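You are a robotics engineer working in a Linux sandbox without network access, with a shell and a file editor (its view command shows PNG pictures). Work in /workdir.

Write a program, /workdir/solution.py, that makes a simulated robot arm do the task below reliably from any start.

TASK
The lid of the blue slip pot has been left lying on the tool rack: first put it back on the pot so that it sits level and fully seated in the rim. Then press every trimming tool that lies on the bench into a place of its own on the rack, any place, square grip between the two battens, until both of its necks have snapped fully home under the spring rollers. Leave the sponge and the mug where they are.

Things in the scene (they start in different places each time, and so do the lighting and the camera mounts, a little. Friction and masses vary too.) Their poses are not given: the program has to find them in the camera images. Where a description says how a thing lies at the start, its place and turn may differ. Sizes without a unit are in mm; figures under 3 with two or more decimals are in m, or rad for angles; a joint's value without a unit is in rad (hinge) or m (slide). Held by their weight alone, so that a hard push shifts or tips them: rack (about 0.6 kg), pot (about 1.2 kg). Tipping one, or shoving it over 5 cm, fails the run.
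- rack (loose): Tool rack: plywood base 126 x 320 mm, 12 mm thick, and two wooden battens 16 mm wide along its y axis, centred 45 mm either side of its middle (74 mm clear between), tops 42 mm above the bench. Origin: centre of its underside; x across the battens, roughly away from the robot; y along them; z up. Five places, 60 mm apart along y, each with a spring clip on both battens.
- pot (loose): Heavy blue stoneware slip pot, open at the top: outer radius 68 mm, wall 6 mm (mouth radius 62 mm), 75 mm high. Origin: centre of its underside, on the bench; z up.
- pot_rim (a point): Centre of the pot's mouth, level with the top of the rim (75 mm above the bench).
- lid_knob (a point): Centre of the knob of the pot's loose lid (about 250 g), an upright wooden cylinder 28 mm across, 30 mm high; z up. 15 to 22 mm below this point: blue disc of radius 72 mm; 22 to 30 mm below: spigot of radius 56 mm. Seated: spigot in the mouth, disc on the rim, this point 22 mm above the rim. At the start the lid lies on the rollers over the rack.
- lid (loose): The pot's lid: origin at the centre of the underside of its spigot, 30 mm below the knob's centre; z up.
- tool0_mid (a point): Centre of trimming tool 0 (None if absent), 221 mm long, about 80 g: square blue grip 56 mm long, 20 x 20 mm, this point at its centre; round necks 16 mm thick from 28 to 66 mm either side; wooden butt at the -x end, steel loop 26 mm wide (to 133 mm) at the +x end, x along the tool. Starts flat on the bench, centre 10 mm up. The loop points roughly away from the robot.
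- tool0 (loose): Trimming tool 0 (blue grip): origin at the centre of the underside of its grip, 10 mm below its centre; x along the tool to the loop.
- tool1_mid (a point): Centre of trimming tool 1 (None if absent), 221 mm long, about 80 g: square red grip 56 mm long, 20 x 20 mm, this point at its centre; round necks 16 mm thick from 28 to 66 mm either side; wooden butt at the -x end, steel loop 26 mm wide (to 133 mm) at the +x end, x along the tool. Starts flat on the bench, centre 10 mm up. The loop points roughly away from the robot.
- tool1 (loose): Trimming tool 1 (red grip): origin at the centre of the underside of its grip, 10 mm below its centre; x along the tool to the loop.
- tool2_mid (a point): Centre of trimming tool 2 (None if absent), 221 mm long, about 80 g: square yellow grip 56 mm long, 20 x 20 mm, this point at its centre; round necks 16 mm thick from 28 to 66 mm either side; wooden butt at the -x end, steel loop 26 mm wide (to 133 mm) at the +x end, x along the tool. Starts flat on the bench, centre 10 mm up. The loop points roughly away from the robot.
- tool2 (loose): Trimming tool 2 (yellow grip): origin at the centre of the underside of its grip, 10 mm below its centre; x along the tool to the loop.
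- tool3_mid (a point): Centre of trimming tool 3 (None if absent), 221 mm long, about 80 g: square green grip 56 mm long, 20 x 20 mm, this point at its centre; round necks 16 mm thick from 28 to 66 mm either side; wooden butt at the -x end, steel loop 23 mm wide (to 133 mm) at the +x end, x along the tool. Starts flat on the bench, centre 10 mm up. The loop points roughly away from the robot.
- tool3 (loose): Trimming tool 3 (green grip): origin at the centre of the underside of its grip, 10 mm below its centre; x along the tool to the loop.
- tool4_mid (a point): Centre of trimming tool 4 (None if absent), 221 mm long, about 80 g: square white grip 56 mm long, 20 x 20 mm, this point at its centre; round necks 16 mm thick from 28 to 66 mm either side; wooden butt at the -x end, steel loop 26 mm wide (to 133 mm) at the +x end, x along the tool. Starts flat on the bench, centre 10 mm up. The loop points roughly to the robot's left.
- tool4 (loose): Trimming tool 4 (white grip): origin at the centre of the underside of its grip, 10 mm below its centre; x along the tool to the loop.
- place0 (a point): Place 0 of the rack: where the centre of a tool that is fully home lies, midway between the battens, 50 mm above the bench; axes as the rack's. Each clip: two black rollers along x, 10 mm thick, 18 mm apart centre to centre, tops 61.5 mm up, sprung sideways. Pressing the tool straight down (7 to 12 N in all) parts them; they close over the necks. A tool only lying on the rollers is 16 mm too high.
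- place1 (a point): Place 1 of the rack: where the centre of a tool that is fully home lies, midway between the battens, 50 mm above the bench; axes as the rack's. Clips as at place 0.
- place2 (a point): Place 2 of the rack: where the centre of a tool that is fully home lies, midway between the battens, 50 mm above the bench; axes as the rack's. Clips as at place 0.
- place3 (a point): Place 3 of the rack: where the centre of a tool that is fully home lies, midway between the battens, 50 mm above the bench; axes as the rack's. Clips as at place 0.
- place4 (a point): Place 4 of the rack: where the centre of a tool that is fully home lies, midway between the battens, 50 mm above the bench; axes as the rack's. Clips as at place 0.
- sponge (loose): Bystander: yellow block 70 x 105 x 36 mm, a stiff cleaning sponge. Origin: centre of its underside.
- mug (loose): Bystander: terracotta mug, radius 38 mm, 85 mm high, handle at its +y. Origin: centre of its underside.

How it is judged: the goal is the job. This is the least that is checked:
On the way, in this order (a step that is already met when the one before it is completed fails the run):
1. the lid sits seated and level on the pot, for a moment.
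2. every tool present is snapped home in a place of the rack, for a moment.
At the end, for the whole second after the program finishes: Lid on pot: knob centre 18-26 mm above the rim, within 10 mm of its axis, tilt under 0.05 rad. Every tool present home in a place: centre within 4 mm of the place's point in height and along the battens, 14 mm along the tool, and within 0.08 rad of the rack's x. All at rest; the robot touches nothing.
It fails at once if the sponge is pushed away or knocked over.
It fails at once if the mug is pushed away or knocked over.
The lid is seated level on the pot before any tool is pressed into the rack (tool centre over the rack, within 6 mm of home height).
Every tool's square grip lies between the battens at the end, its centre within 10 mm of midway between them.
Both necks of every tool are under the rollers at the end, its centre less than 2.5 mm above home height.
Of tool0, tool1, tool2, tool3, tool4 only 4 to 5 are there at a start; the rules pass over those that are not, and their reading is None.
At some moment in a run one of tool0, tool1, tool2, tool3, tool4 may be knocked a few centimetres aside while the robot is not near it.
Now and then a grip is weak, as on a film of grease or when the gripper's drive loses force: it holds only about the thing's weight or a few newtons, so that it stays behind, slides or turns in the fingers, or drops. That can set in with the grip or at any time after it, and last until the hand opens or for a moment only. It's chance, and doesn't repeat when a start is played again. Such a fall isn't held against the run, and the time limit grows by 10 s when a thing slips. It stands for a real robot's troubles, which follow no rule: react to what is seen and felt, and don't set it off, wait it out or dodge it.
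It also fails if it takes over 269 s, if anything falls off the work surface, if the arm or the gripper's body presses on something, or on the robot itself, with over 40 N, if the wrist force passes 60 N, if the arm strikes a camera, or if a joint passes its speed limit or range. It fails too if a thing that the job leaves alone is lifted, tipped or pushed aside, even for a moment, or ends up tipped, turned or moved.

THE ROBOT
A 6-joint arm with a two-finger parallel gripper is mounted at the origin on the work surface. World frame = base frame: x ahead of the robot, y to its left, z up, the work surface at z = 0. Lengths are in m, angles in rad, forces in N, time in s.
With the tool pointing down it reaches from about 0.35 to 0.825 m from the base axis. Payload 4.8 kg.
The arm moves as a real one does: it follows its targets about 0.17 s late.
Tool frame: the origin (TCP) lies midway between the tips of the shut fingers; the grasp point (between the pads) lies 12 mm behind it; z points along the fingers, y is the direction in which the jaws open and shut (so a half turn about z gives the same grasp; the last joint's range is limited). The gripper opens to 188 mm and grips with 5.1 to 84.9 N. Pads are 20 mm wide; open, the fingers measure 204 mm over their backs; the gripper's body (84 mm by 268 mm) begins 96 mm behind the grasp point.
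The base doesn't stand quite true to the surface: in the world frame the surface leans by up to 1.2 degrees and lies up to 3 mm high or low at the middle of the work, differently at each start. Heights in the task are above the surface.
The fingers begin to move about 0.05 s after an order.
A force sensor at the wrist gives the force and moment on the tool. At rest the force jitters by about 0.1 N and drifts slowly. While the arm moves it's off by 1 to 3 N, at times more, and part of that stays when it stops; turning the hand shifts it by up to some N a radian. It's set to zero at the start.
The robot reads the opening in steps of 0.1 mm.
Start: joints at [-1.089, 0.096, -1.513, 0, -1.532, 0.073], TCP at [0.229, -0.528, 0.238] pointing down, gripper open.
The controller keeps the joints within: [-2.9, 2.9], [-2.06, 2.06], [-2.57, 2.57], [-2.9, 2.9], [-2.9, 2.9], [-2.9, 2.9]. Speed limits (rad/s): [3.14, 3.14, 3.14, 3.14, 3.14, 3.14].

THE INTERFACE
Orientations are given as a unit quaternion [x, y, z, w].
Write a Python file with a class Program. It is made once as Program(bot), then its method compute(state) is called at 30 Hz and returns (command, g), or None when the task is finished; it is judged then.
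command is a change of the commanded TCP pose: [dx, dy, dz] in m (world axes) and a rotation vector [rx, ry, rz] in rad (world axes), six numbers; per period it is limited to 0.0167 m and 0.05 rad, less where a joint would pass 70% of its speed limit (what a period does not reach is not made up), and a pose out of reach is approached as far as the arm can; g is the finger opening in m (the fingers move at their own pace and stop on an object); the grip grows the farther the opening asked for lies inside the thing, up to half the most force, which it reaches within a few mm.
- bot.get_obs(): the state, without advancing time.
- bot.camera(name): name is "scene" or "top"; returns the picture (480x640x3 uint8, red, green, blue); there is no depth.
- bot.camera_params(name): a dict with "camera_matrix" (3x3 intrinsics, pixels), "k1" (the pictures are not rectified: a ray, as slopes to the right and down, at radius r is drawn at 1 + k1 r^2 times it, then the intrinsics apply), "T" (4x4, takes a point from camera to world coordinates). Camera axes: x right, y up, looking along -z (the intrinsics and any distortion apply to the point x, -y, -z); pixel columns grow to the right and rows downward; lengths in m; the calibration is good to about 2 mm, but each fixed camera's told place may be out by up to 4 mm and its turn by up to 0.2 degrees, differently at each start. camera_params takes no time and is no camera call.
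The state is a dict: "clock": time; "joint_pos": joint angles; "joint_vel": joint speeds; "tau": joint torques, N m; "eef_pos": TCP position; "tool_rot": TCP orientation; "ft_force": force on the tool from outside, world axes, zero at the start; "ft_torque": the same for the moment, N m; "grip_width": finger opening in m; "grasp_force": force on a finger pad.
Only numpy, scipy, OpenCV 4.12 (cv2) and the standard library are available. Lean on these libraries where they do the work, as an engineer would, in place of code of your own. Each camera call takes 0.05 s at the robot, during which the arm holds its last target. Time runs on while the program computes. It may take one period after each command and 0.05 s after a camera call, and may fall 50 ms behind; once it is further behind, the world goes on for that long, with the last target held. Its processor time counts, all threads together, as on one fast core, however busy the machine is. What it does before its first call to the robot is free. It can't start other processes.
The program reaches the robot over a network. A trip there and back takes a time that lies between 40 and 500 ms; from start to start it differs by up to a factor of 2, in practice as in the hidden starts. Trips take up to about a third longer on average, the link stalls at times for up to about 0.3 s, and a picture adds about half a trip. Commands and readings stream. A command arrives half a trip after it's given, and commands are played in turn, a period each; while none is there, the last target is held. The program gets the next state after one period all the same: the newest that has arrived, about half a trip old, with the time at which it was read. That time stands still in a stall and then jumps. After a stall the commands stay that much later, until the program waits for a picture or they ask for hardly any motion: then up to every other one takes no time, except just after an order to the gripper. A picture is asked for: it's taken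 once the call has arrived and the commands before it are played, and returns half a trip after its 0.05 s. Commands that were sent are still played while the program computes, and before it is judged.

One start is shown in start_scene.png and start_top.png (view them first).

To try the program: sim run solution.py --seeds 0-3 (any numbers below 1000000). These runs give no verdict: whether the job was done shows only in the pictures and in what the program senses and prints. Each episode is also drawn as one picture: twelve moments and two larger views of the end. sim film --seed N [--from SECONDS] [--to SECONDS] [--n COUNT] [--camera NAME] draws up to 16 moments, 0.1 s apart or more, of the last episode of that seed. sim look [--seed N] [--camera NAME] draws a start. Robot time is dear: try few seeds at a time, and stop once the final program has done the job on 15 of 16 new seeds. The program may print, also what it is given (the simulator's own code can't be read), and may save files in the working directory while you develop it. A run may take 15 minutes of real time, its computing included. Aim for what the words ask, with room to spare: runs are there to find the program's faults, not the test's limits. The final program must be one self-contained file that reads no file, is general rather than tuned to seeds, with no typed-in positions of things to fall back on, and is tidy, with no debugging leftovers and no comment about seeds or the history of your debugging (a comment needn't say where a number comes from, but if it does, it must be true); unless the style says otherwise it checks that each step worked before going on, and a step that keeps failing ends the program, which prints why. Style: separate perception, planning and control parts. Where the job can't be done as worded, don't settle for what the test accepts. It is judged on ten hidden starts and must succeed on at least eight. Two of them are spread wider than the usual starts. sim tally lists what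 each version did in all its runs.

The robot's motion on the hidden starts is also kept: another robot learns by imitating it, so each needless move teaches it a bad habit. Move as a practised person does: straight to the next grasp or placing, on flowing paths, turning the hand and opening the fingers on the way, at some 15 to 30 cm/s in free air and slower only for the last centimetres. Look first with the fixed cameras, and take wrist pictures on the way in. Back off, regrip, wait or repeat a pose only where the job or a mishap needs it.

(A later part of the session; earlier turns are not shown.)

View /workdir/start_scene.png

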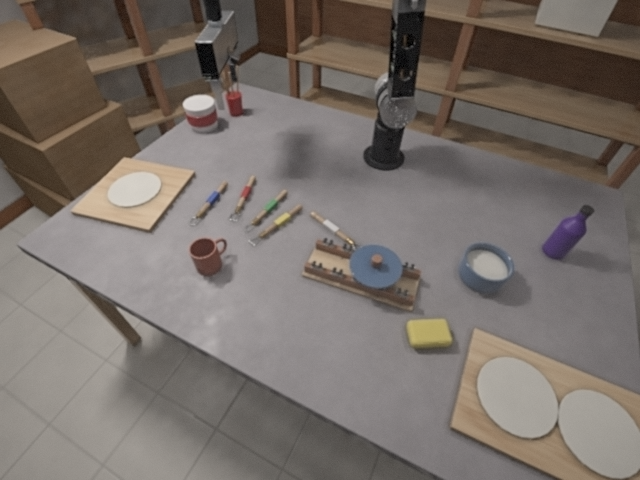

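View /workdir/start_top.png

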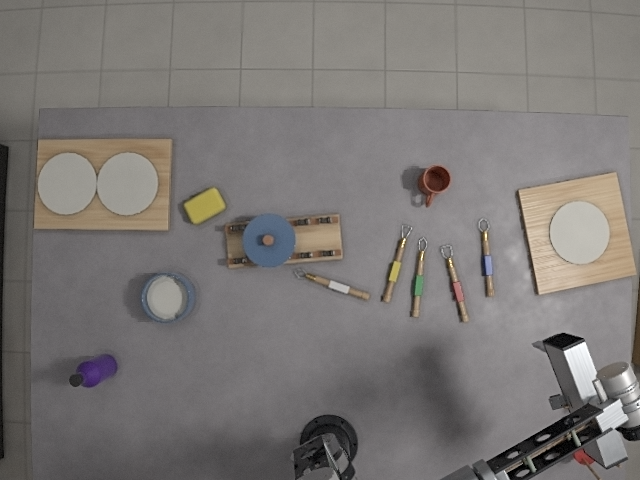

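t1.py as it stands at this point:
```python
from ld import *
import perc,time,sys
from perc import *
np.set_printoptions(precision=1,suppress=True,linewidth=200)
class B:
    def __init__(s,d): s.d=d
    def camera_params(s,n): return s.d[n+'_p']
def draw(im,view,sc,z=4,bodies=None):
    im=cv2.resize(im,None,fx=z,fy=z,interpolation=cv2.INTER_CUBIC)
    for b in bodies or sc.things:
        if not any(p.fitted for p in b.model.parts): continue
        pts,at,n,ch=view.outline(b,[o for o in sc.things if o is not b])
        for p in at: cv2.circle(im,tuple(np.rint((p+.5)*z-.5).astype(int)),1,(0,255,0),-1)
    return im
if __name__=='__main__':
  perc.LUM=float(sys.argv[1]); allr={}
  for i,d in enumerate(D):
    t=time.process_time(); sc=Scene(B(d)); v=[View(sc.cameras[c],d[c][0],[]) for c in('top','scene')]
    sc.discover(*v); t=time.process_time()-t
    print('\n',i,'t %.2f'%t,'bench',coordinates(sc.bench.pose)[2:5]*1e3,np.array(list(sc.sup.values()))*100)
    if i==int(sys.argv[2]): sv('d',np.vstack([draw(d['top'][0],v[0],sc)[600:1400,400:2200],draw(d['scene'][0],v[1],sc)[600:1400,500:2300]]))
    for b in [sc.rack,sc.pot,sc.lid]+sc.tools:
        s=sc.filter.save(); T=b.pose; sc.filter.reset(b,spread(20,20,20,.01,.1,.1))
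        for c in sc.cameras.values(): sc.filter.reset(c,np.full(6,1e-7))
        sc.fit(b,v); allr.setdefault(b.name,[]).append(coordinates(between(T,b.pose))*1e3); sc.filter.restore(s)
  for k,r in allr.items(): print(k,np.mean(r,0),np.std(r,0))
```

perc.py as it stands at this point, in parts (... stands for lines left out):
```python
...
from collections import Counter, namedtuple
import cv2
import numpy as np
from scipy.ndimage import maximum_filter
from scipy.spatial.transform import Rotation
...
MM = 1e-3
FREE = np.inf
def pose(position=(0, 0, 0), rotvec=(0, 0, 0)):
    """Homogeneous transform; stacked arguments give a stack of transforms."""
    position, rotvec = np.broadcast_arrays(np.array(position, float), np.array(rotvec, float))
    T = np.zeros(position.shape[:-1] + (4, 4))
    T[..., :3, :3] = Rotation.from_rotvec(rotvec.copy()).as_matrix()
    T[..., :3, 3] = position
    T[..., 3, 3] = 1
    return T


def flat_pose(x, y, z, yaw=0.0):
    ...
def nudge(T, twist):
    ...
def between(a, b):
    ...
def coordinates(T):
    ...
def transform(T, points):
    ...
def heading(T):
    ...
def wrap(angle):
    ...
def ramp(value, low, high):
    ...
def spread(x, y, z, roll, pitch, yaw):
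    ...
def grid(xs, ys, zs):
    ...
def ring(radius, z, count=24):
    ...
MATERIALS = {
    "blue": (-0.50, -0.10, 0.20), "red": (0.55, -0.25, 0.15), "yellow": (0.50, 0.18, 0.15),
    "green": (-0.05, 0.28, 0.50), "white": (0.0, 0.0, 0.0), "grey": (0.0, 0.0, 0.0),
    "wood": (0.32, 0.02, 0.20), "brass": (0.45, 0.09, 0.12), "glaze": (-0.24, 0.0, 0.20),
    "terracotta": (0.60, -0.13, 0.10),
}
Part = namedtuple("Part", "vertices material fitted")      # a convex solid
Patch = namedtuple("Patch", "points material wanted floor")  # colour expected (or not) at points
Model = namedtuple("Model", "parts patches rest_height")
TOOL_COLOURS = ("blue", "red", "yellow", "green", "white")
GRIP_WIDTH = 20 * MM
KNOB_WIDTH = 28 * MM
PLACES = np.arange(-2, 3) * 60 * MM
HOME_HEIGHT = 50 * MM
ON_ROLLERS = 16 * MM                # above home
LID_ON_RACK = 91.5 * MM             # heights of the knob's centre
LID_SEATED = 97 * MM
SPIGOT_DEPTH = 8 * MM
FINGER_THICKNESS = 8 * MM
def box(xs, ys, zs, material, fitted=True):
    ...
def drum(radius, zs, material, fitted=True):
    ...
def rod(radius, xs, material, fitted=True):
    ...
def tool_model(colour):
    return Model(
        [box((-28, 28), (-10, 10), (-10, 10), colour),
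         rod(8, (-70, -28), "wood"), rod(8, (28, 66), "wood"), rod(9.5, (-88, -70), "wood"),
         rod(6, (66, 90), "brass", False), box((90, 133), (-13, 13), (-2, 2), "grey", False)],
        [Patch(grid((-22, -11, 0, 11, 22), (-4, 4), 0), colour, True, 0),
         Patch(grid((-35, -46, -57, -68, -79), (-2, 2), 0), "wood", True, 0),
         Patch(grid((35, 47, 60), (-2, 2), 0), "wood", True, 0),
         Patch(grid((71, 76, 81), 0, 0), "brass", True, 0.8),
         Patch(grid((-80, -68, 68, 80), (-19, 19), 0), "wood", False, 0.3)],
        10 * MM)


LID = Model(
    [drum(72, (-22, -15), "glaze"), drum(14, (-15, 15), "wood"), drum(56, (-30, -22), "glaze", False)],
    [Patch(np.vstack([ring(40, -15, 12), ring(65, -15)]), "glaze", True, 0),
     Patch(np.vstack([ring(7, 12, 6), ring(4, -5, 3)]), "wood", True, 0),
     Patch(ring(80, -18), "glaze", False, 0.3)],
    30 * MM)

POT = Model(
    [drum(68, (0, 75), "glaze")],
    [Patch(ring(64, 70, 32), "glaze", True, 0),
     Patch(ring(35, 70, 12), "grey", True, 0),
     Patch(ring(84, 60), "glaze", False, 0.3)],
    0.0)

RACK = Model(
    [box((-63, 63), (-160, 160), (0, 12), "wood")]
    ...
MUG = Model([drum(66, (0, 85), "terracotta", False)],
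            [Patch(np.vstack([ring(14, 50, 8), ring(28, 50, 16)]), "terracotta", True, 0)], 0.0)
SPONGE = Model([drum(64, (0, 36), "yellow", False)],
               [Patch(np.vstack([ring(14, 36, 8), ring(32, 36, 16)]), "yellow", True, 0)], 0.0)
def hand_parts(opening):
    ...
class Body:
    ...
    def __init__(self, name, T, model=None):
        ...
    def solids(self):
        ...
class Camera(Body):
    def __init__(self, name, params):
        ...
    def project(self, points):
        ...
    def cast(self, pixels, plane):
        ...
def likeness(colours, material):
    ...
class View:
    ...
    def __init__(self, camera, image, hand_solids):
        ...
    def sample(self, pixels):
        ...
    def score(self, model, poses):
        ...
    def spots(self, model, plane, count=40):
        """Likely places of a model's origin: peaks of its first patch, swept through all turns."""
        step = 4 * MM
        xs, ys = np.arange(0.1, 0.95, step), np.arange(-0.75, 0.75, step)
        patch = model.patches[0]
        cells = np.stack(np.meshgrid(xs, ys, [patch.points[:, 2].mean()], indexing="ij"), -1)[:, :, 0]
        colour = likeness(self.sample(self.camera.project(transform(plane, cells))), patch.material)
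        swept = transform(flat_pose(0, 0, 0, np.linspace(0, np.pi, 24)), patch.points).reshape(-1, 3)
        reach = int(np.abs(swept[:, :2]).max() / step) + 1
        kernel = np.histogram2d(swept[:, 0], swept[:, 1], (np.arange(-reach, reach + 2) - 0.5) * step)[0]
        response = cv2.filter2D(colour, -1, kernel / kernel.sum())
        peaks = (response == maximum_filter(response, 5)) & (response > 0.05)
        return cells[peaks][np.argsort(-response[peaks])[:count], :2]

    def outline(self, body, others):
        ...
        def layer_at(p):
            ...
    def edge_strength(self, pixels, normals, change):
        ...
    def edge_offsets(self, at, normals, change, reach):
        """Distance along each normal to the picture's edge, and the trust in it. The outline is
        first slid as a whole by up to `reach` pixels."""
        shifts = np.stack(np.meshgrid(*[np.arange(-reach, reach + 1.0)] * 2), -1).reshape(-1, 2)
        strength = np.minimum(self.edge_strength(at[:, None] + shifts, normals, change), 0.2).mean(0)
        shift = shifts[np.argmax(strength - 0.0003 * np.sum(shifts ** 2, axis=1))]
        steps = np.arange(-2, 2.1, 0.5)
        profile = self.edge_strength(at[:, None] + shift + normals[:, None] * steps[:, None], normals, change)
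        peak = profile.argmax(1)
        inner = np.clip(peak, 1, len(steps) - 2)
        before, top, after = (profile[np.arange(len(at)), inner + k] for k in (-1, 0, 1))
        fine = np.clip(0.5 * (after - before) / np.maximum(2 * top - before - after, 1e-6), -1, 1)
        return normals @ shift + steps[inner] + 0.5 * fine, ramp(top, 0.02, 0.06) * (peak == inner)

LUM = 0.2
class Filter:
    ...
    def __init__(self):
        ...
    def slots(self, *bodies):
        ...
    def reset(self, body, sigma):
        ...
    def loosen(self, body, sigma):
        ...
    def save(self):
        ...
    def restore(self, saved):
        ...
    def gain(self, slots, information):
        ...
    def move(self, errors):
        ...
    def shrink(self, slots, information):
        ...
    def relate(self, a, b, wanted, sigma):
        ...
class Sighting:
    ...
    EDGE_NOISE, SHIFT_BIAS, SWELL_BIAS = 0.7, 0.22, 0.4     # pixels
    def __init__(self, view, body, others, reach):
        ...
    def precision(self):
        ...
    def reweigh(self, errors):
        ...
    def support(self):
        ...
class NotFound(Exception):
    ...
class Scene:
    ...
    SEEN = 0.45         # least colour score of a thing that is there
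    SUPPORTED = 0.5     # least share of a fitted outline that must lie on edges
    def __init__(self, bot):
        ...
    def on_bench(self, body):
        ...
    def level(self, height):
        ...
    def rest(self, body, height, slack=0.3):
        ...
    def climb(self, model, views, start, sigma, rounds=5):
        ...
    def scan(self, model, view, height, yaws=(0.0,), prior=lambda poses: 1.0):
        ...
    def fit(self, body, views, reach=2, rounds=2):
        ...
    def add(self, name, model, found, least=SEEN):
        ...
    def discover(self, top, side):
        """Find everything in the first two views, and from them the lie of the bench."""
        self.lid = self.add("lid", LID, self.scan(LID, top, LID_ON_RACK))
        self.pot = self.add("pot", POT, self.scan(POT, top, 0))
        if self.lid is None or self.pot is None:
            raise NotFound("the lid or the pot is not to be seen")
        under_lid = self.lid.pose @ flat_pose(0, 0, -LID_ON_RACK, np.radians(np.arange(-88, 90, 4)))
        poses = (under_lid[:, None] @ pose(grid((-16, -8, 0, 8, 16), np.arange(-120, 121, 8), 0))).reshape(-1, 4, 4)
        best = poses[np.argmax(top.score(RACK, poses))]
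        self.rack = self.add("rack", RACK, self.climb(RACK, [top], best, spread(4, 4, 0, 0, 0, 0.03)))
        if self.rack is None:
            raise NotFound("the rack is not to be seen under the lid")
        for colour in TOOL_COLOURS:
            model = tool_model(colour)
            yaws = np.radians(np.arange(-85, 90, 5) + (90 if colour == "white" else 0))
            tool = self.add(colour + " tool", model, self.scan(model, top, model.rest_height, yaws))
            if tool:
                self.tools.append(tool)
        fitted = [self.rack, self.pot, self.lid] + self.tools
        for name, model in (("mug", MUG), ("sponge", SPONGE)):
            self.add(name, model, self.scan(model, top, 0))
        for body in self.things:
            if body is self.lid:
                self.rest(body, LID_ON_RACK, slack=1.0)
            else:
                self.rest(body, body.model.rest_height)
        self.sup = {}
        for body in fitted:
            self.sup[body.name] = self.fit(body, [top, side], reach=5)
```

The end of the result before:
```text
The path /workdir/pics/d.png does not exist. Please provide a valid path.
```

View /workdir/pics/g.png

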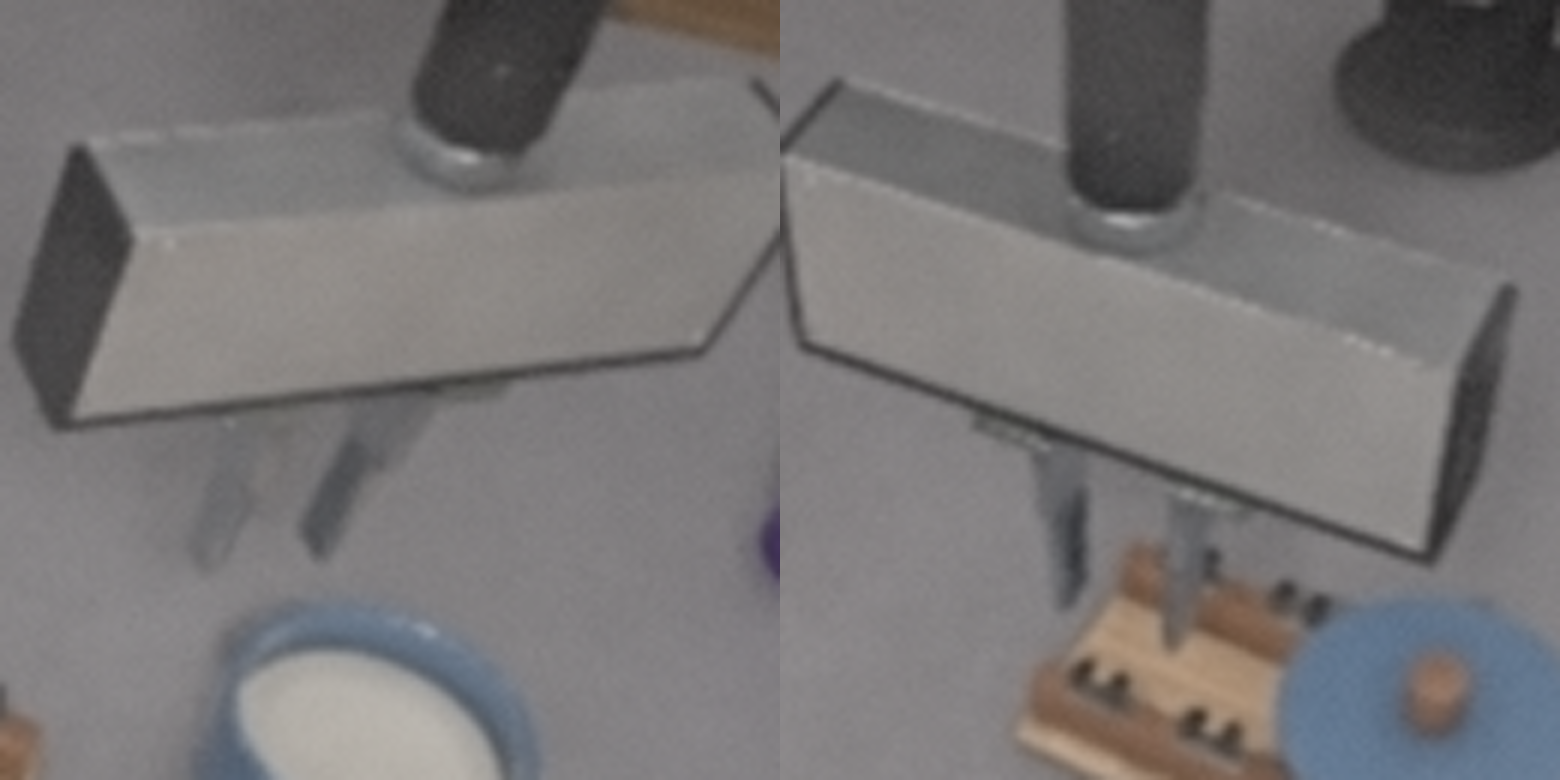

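```bash
cd /workdir; sed -i 's/Rotation.from_rotvec(rotvec.copy()).as_matrix()/Rotation.from_rotvec(rotvec.reshape(-1, 3).copy()).as_matrix().reshape(rotvec.shape + (3,))/' perc.py; python3 t1.py 0.2 5; for l in 0 0.5; do python3 t1.py $l 99 | tail -8; done
```

View /workdir/pics/d.png

```text
lid 0.92; pot 0.83; rack 0.84; blue tool 0.9; red tool 0.06; yellow tool 0.35; green tool 0.99; white tool 1.0; mug 1.0; sponge 1.0; 
 0 t 0.76 bench [ 0.5 13.8  2.8] [81.  56.  97.2 94.9 95.1 89.8]
lid 0.97; pot 0.95; rack 0.72; blue tool 0.98; red tool 1.0; yellow tool 0.02; green tool 0.95; white tool 1.0; mug 1.0; sponge 1.0; 
 1 t 0.72 bench [-1.8 -6.6  5.2] [86.6 60.9 99.  91.7 93.8 90.5 80.5]
lid 1.0; pot 0.94; rack 0.87; blue tool 1.0; red tool 1.0; yellow tool 0.32; green tool 1.0; white tool 0.4; mug 1.0; sponge 1.0; 
 2 t 0.48 bench [ -1.2  15.8 -10.4] [85.8 54.8 98.3 94.7 95.1 91.5]
lid 0.84; pot 0.89; rack 0.79; blue tool 0.92; red tool 0.97; yellow tool 0.36; green tool 0.99; white tool 0.42; mug 1.0; sponge 1.0; 
 3 t 0.50 bench [-0.4 -2.6 -2. ] [76.6 53.5 91.6 95.4 95.6 95.4]
lid 1.0; pot 0.89; rack 0.74; blue tool 0.95; red tool 1.0; yellow tool 0.39; green tool 0.96; white tool 0.11; mug 0.98; sponge 1.0; 
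 4 t 0.52 bench [-0.  12.3  5.3] [76.7 50.9 95.3 91.9 91.8 90.3]
lid 0.99; pot 0.89; rack 0.87; blue tool 1.0; red tool 1.0; yellow tool 0.43; green tool 1.0; white tool 1.0; mug 0.99; sponge 1.0; 
 5 t 0.51 bench [ -1.8   4.5 -19.4] [ 61.9  55.4 100.   95.7  96.7  95.2  89.3]
lid 0.97; pot 0.97; rack 0.81; blue tool 0.89; red tool 0.98; yellow tool 0.28; green tool 0.98; white tool 0.98; mug 1.0; sponge 1.0; 
 6 t 0.53 bench [-1.2  0.2 11.9] [70.9 56.5 97.9 86.8 92.2 90.4 85. ]
lid 0.94; pot 0.93; rack 0.8; blue tool 0.91; red tool 1.0; yellow tool 0.39; green tool 1.0; white tool 0.43; mug 1.0; sponge 1.0; 
 7 t 0.49 bench [-0.6 -3.9 16.9] [65.5 64.4 97.2 86.4 90.  82.5]
lid 1.0; pot 0.97; rack 0.81; blue tool 0.99; red tool 1.0; yellow tool 0.22; green tool 1.0; white tool 0.46; mug 1.0; sponge 1.0; 
 8 t 0.54 bench [-0.8 13.1 -0.6] [86.8 56.1 96.8 90.2 99.3 93.  12.9]
lid 0.96; pot 0.89; rack 0.84; blue tool 0.98; red tool 0.99; yellow tool 0.2; green tool 0.99; white tool 1.0; mug 1.0; sponge 1.0; 
 9 t 0.51 bench [-1.  -6.2  0.8] [77.2 44.9 94.4 87.2 83.1 89.4 83.1]
lid 0.88; pot 0.77; rack 0.77; blue tool 0.97; red tool 1.0; yellow tool 0.0; green tool 1.0; white tool 1.0; mug 1.0; sponge 1.0; 
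 10 t 0.53 bench [-1.2  6.8 11.5] [79.1 45.5 98.4 92.7 96.4 92.8 85.1]
lid 0.92; pot 0.96; rack 0.86; blue tool 0.89; red tool 0.95; yellow tool 0.01; green tool 0.0; white tool 1.0; mug 1.0; sponge 1.0; 
 11 t 0.51 bench [-1.3 -5.5 -8. ] [74.1 54.3 93.5 85.  93.1 81. ]
rack [-0.2 -0.  -1.  -1.1 -5.6  0.9] [ 0.6  0.2  1.   2.8 23.3  1. ]
pot [ 0.2  0.2 -0.1  4.4 -7.6  6.4] [ 2.1  0.7  2.4  5.  40.6 28.7]
lid [-0.   0.   0.4 -0.6 -4.7  7.1] [ 0.2  0.1  0.8  2.8  5.2 14.3]
blue tool [-0.1  0.3  0.6  0.6 -5.4  1. ] [ 0.4  0.7  2.2  2.  15.2  4.5]
green tool [-0.2  0.   0.2 -1.2 -3.2  0.8] [0.4 0.7 2.4 1.5 6.4 2.7]
white tool [ 0.1 -1.4  4.7  0.  -7.8  1.3] [ 0.2  2.3  6.1  1.4 12.6  4.6]
red tool [-0.1 -0.1 -0.3 -1.4 -4.1  0.8] [ 0.5  0.4  1.1  1.  11.1  3.5]
 11 t 0.50 bench [-1. -1. -3.] [70.  38.3 88.2 79.1 79.2 61.5]
rack [-0.3 -0.2 -1.5 -0.3  2.7 -0. ] [ 0.4  0.2  1.   1.3 19.2  0.7]
pot [ 0.8 -0.2  2.7  5.3 -9.6 14.8] [ 1.8  0.8  3.1  3.4 36.2 28.1]
lid [ 0.1  0.   0.4 -1.7 -0.2 -4.9] [ 0.1  0.1  0.4  2.8  6.  10.3]
blue tool [ 0.2 -0.1 -0.4 -2.6 -7.3  2. ] [ 0.4  0.4  1.   1.1 13.4  3.2]
green tool [ 0.  -0.3 -0.9 -3.8 -9.   2.4] [ 0.9  0.6  1.4  1.5 13.9  4.3]
white tool [ 0.6 -1.   2.9  0.1 -5.5  1.8] [ 2.3  2.   4.4  0.2 18.9  4.8]
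red tool [-0.  -0.3 -0.6 -4.9 -7.1  2.2] [0.3 0.3 0.9 1.7 7.7 2.3]
 11 t 0.43 bench [ -1.2  -7.7 -10.6] [72.7 65.2 91.5 92.6 95.7 73.7]
rack [-0.1 -0.  -1.2  0.6 -4.9 -0.4] [ 0.7  0.2  1.5  2.6 23.1  1.6]
pot [-0.1  0.1 -0.2  0.9  1.6  0.1] [ 2.7  0.6  2.6  6.  44.6 21.8]
lid [-0.   0.   0.4 -0.4 -5.4  3.3] [ 0.2  0.1  1.1  3.4  7.3 15.4]
blue tool [-0.   0.3  0.9  1.8 -2.7  0.9] [ 0.5  0.5  1.9  2.7 15.8  4.6]
green tool [-0.1 -0.2 -0.4 -0.3 -0.2  0.1] [0.7 0.7 1.8 1.8 8.7 3.2]
white tool [ -0.5  -0.7   1.9  -0.4 -13.5  -2.7] [ 1.1  1.1  2.8  1.8 26.4  6.7]
red tool [ 0.  -0.1 -0.3  0.  -2.   0.6] [ 0.4  0.8  1.9  1.7 10.6  3.3]
```

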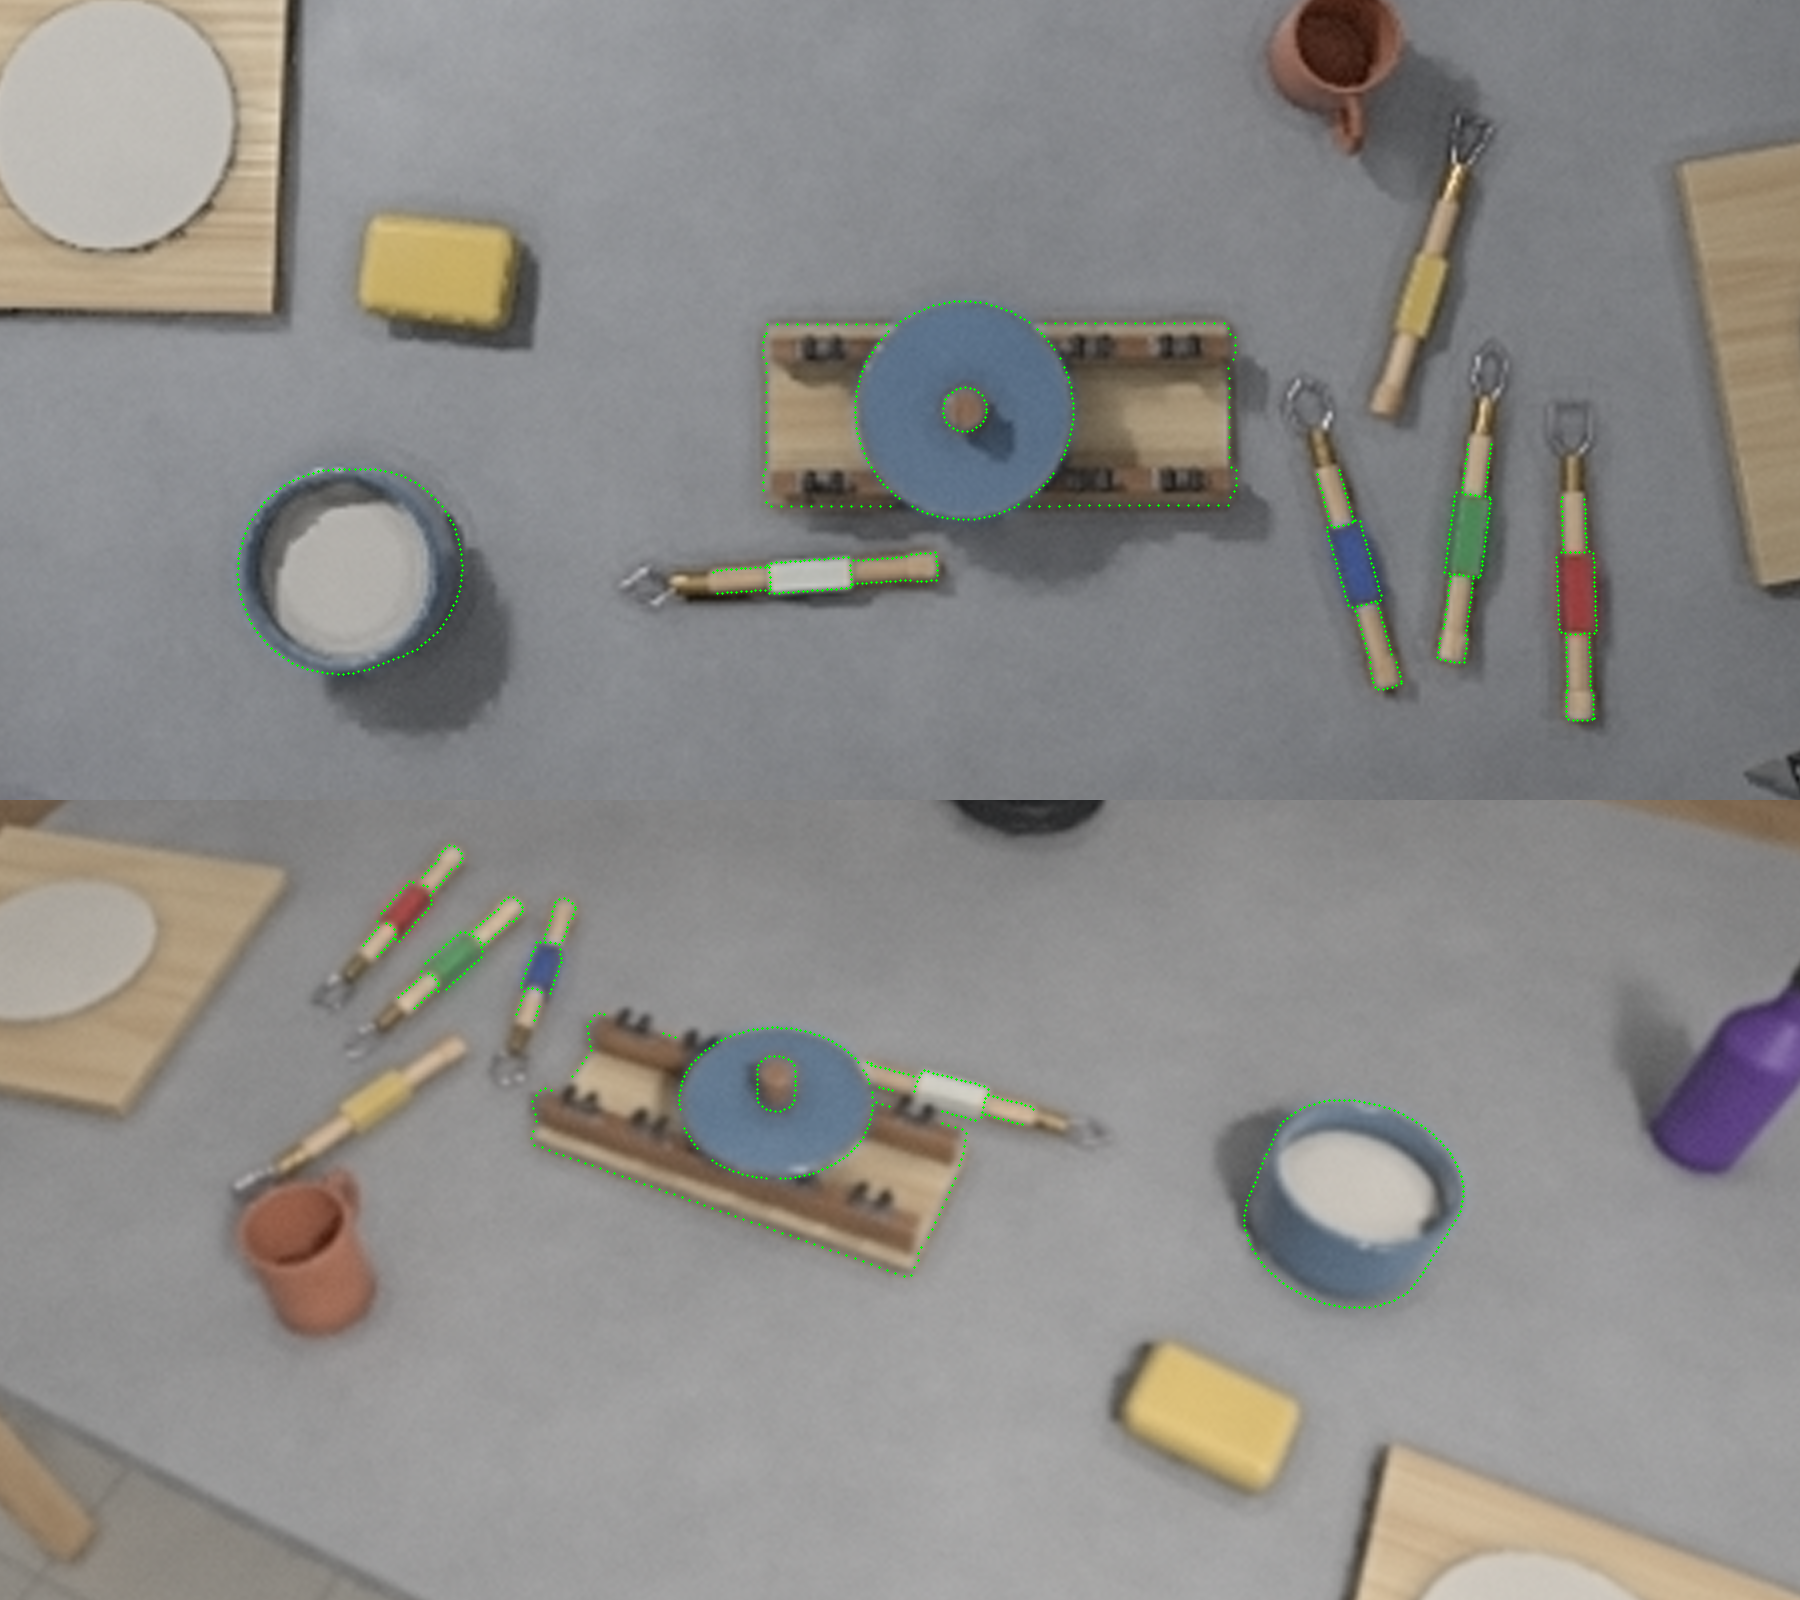

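```bash
cd /workdir; python3 - <<'E'
s=open('perc.py').read()
s=s.replace("""        peaks = (response ==""","""        response += 0.02 * cv2.GaussianBlur(response, (0, 0), 4)       # one peak to a plateau
        peaks = (response ==""")
open('perc.py','w').write(s)
E
cat > t2.py <<'E'
from t1 import *
rows=[]
for i in (0,1,3,6,9,10):
    d=D[i]; sc=Scene(B(d)); v=[View(sc.cameras[c],d[c][0],[]) for c in('top','scene')]; sc.discover(*v); print()
    r=[]
    for c,vv in zip(('top','scene'),v):
        u=vv.camera.project(transform(sc.pot.pose,np.array([[0,0,.04]])))[0].astype(int)
        im=d[c][0]; sl=np.s_[(u[1]-38)*5:(u[1]+38)*5,(u[0]-38)*5:(u[0]+38)*5]
        ch=np.clip(128+(vv.image[...,0]-vv.image[...,2])*400,0,255).astype(np.uint8)
        r+=[np.clip(cv2.resize(im,None,fx=5,fy=5,interpolation=cv2.INTER_CUBIC)[sl]*1.4,0,255).astype(np.uint8),draw(np.dstack([ch]*3),vv,sc,5,[sc.pot])[sl]]
    rows.append(np.hstack(r))
sv('d',np.vstack(rows[:5]))
E
python3 t2.py
```

View /workdir/pics/d.png

```text
lid 0.92; pot 0.83; rack 0.84; blue tool 0.9; red tool 0.06; yellow tool 1.0; green tool 0.99; white tool 1.0; mug 1.0; sponge 1.0; 
lid 0.97; pot 0.95; rack 0.72; blue tool 0.98; red tool 1.0; yellow tool 0.58; green tool 0.95; white tool 1.0; mug 1.0; sponge 1.0; 
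lid 0.84; pot 0.89; rack 0.79; blue tool 0.92; red tool 0.97; yellow tool 0.99; green tool 0.99; white tool 0.42; mug 1.0; sponge 1.0; 
lid 0.97; pot 0.97; rack 0.81; blue tool 0.89; red tool 0.98; yellow tool 1.0; green tool 0.98; white tool 0.98; mug 1.0; sponge 1.0; 
lid 0.96; pot 0.89; rack 0.84; blue tool 0.98; red tool 0.99; yellow tool 1.0; green tool 0.99; white tool 1.0; mug 1.0; sponge 1.0; 
lid 0.88; pot 0.77; rack 0.77; blue tool 0.97; red tool 1.0; yellow tool 0.33; green tool 1.0; white tool 1.0; mug 1.0; sponge 1.0;
```

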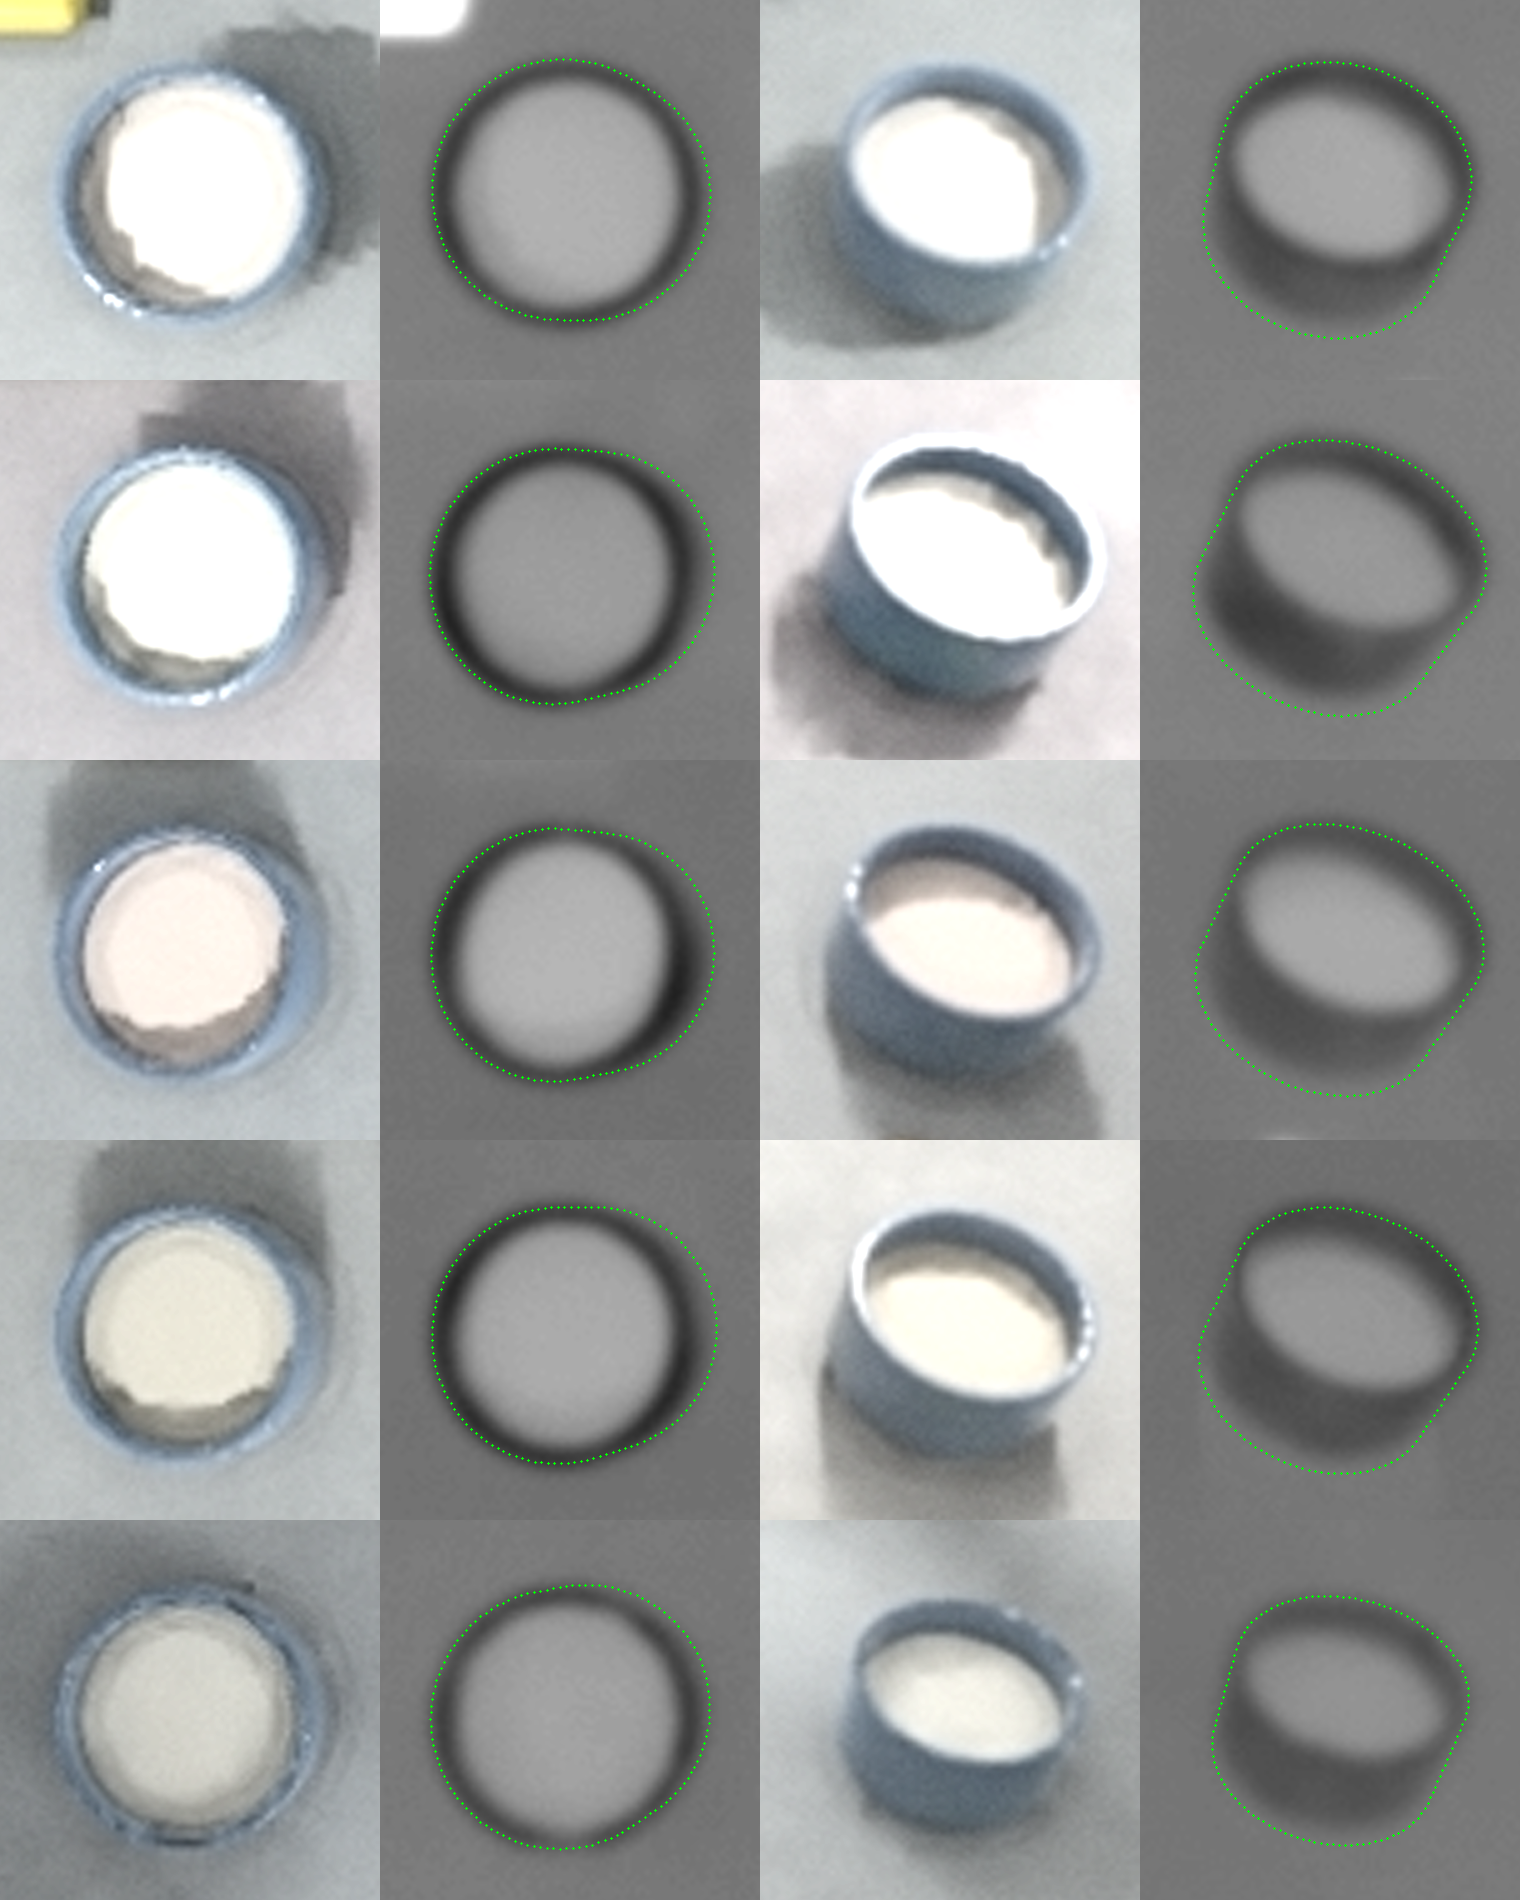

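```bash
cd /workdir; python3 - <<'E'
s=open('perc.py').read()
s=s.replace("""    [drum(68, (0, 75), "glaze")],""","""    [Part(np.vstack([ring(58, 0, 48), ring(68, 16, 48), ring(68, 75, 48)]), "glaze", True)],""")
s=s.replace("ramp(top, 0.02, 0.06)","ramp(top, 0.012, 0.04)")
s=s.replace("""            self.sup[body.name] = self.fit(body, [top, side], reach=5)
""","""            saved = self.filter.save()
            self.sup[body.name] = self.fit(body, [top, side], reach=5)
            if body in self.tools and (self.sup[body.name] < 0.55):
                self.filter.restore(saved)
                self.tools.remove(body)
                self.things.remove(body)
""")
open('perc.py','w').write(s)
E
python3 t1.py 0.1 5; for l in 0.03 0.2; do python3 t1.py $l 99 | tail -8; done
```

```text
lid 0.92; pot 0.83; rack 0.84; blue tool 0.9; red tool 0.06; yellow tool 1.0; green tool 0.99; white tool 1.0; mug 1.0; sponge 1.0; 
 0 t 0.64 bench [ 0.5 14.  -0.6] [84.9 72.3 98.6 93.7 96.1 95.3 87.3]
lid 0.97; pot 0.95; rack 0.72; blue tool 0.98; red tool 1.0; yellow tool 0.58; green tool 0.95; white tool 1.0; mug 1.0; sponge 1.0; 
 1 t 0.60 bench [-1.5  0.1  8.2] [ 85.9  64.2 100.   90.6  95.9  12.   94.6  83.5]
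lid 1.0; pot 0.94; rack 0.87; blue tool 1.0; red tool 1.0; yellow tool 1.0; green tool 1.0; white tool 0.4; mug 1.0; sponge 1.0; 
 2 t 0.45 bench [-1.1 14.4 -9.5] [87.2 83.  98.7 95.7 94.9 98.8 92.1]
lid 0.84; pot 0.89; rack 0.79; blue tool 0.92; red tool 0.97; yellow tool 0.99; green tool 0.99; white tool 0.42; mug 1.0; sponge 1.0; 
 3 t 0.48 bench [-0.1 -3.5  3.6] [80.  67.3 93.7 93.5 87.8 88.1 94.2]
lid 1.0; pot 0.89; rack 0.74; blue tool 0.95; red tool 1.0; yellow tool 1.0; green tool 0.96; white tool 0.11; mug 0.98; sponge 1.0; 
 4 t 0.43 bench [-0.3 11.3  4.4] [84.1 54.8 96.3 92.9 91.5 97.4 92.7]
lid 0.99; pot 0.89; rack 0.87; blue tool 1.0; red tool 1.0; yellow tool 1.0; green tool 1.0; white tool 1.0; mug 0.99; sponge 1.0; 
 5 t 0.59 bench [ -1.7   3.6 -24.1] [ 82.2  74.5 100.   95.1  96.6  97.5  95.7  83.6]
lid 0.97; pot 0.97; rack 0.81; blue tool 0.89; red tool 0.98; yellow tool 1.0; green tool 0.98; white tool 0.98; mug 1.0; sponge 1.0; 
 6 t 0.56 bench [-1.5  3.9  6.1] [77.3 69.6 98.9 85.1 92.3 90.  93.  82.7]
lid 0.94; pot 0.93; rack 0.8; blue tool 0.91; red tool 1.0; yellow tool 1.0; green tool 1.0; white tool 0.43; mug 1.0; sponge 1.0; 
 7 t 0.56 bench [-0.4 -3.8 10.6] [74.  84.4 98.4 87.2 91.  96.  93. ]
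lid 1.0; pot 0.97; rack 0.81; blue tool 0.99; red tool 1.0; yellow tool 1.0; green tool 1.0; white tool 0.46; mug 1.0; sponge 1.0; 
 8 t 0.57 bench [-0.9 10.3 -7.1] [89.4 74.2 96.5 91.9 96.8 90.8 95.   7.9]
lid 0.96; pot 0.89; rack 0.84; blue tool 0.98; red tool 0.99; yellow tool 1.0; green tool 0.99; white tool 1.0; mug 1.0; sponge 1.0; 
 9 t 0.54 bench [-0.9 -6.7  2.1] [81.3 65.8 97.7 88.7 82.7 84.9 92.3 79.5]
lid 0.88; pot 0.77; rack 0.77; blue tool 0.97; red tool 1.0; yellow tool 0.33; green tool 1.0; white tool 1.0; mug 1.0; sponge 1.0; 
 10 t 0.57 bench [-1.2  8.1  9.3] [84.3 70.1 99.  92.4 95.7 92.1 82. ]
lid 0.92; pot 0.96; rack 0.86; blue tool 0.89; red tool 0.95; yellow tool 1.0; green tool 0.0; white tool 1.0; mug 1.0; sponge 1.0; 
 11 t 0.47 bench [-1.4 -3.8 -8.1] [80.8 76.4 94.1 80.3 90.3 87.3 81.5]
rack [-0.2 -0.1 -1.1 -1.6 -4.2  0.4] [ 0.5  0.1  0.9  2.8 21.4  1.1]
pot [ 0.3  0.2  0.1  5.9 -4.3 -0.7] [ 0.8  0.3  1.2  3.1 28.2 32. ]
lid [ 0.1  0.   0.5 -0.9 -2.7 -3.2] [ 0.1  0.1  0.7  2.5  4.1 14.3]
blue tool [-0.2  0.1 -0.1 -0.3 -2.8  0.2] [ 0.4  0.4  1.1  1.4 11.4  2.9]
yellow tool [-0.2 -0.1 -0.4 -3.7 -7.4  1.9] [0.3 0.4 1.  0.8 6.4 1.7]
green tool [-0.3  0.1 -0.  -2.1 -4.7  1.6] [0.3 0.8 1.6 1.3 5.6 2. ]
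white tool [ 0.  -0.4  2.   0.5 -2.5 -0. ] [ 0.4  0.1  0.5  1.2 10.   1.4]
red tool [-0.1  0.  -0.  -3.  -4.6  1.2] [0.3 0.5 1.2 1.1 8.8 2.4]
rack [-0.2 -0.2 -1.4 -1.4  0.5  0.2] [ 0.5  0.1  0.8  1.5 20.5  1.2]
pot [ 0.3  0.2  0.6  6.1 -5.7 -1.7] [ 1.4  0.3  1.   3.5 29.6 25.6]
lid [ 0.1  0.   0.4 -1.3 -1.   1.3] [ 0.1  0.1  0.5  2.1  4.9 13.9]
blue tool [-0.2  0.  -0.3 -1.8 -6.8  1.2] [ 0.4  0.5  1.3  0.8 11.9  3.3]
yellow tool [-0.2 -0.1 -0.5 -4.4 -4.6  1.3] [0.3 0.4 1.2 1.2 7.3 2.1]
green tool [-0.2 -0.1 -0.3 -3.  -6.5  1.9] [0.3 0.4 1.1 1.2 8.3 2.7]
white tool [-0.  -0.3  1.5  0.   0.8  0.1] [ 0.7  0.2  0.8  0.3 12.   1.1]
red tool [-0.1 -0.1 -0.2 -4.5 -5.   1.3] [ 0.1  0.2  0.7  1.5 10.4  3.1]
rack [-0.3 -0.  -0.8 -0.6 -1.5  0.6] [ 0.6  0.2  1.1  3.1 21.7  1.3]
pot [-0.6  0.3 -1.   4.   2.8  2.9] [ 1.6  0.4  1.   3.1 33.1 23.6]
lid [ 0.1  0.1  0.6 -0.7 -4.3  0.3] [ 0.2  0.1  0.7  2.7  6.3 12.3]
blue tool [-0.1  0.1 -0.1  0.7 -2.9 -0.1] [ 0.3  0.6  1.5  2.2 16.   4.8]
yellow tool [ -0.2   0.    0.1  -3.  -15.    4.3] [ 0.3  0.3  0.9  0.5 12.9  3.5]
green tool [-0.4  0.5  1.2 -1.3 -1.6  0.9] [0.5 0.9 2.7 1.5 8.2 3. ]
white tool [ 0.1 -0.6  2.6  0.2 -6.5 -0.4] [ 0.2  0.3  1.1  1.5 14.4  1.8]
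red tool [-0.  -0.1 -0.3 -1.5 -3.5  0.8] [0.5 0.5 1.2 1.2 9.4 3.2]
```

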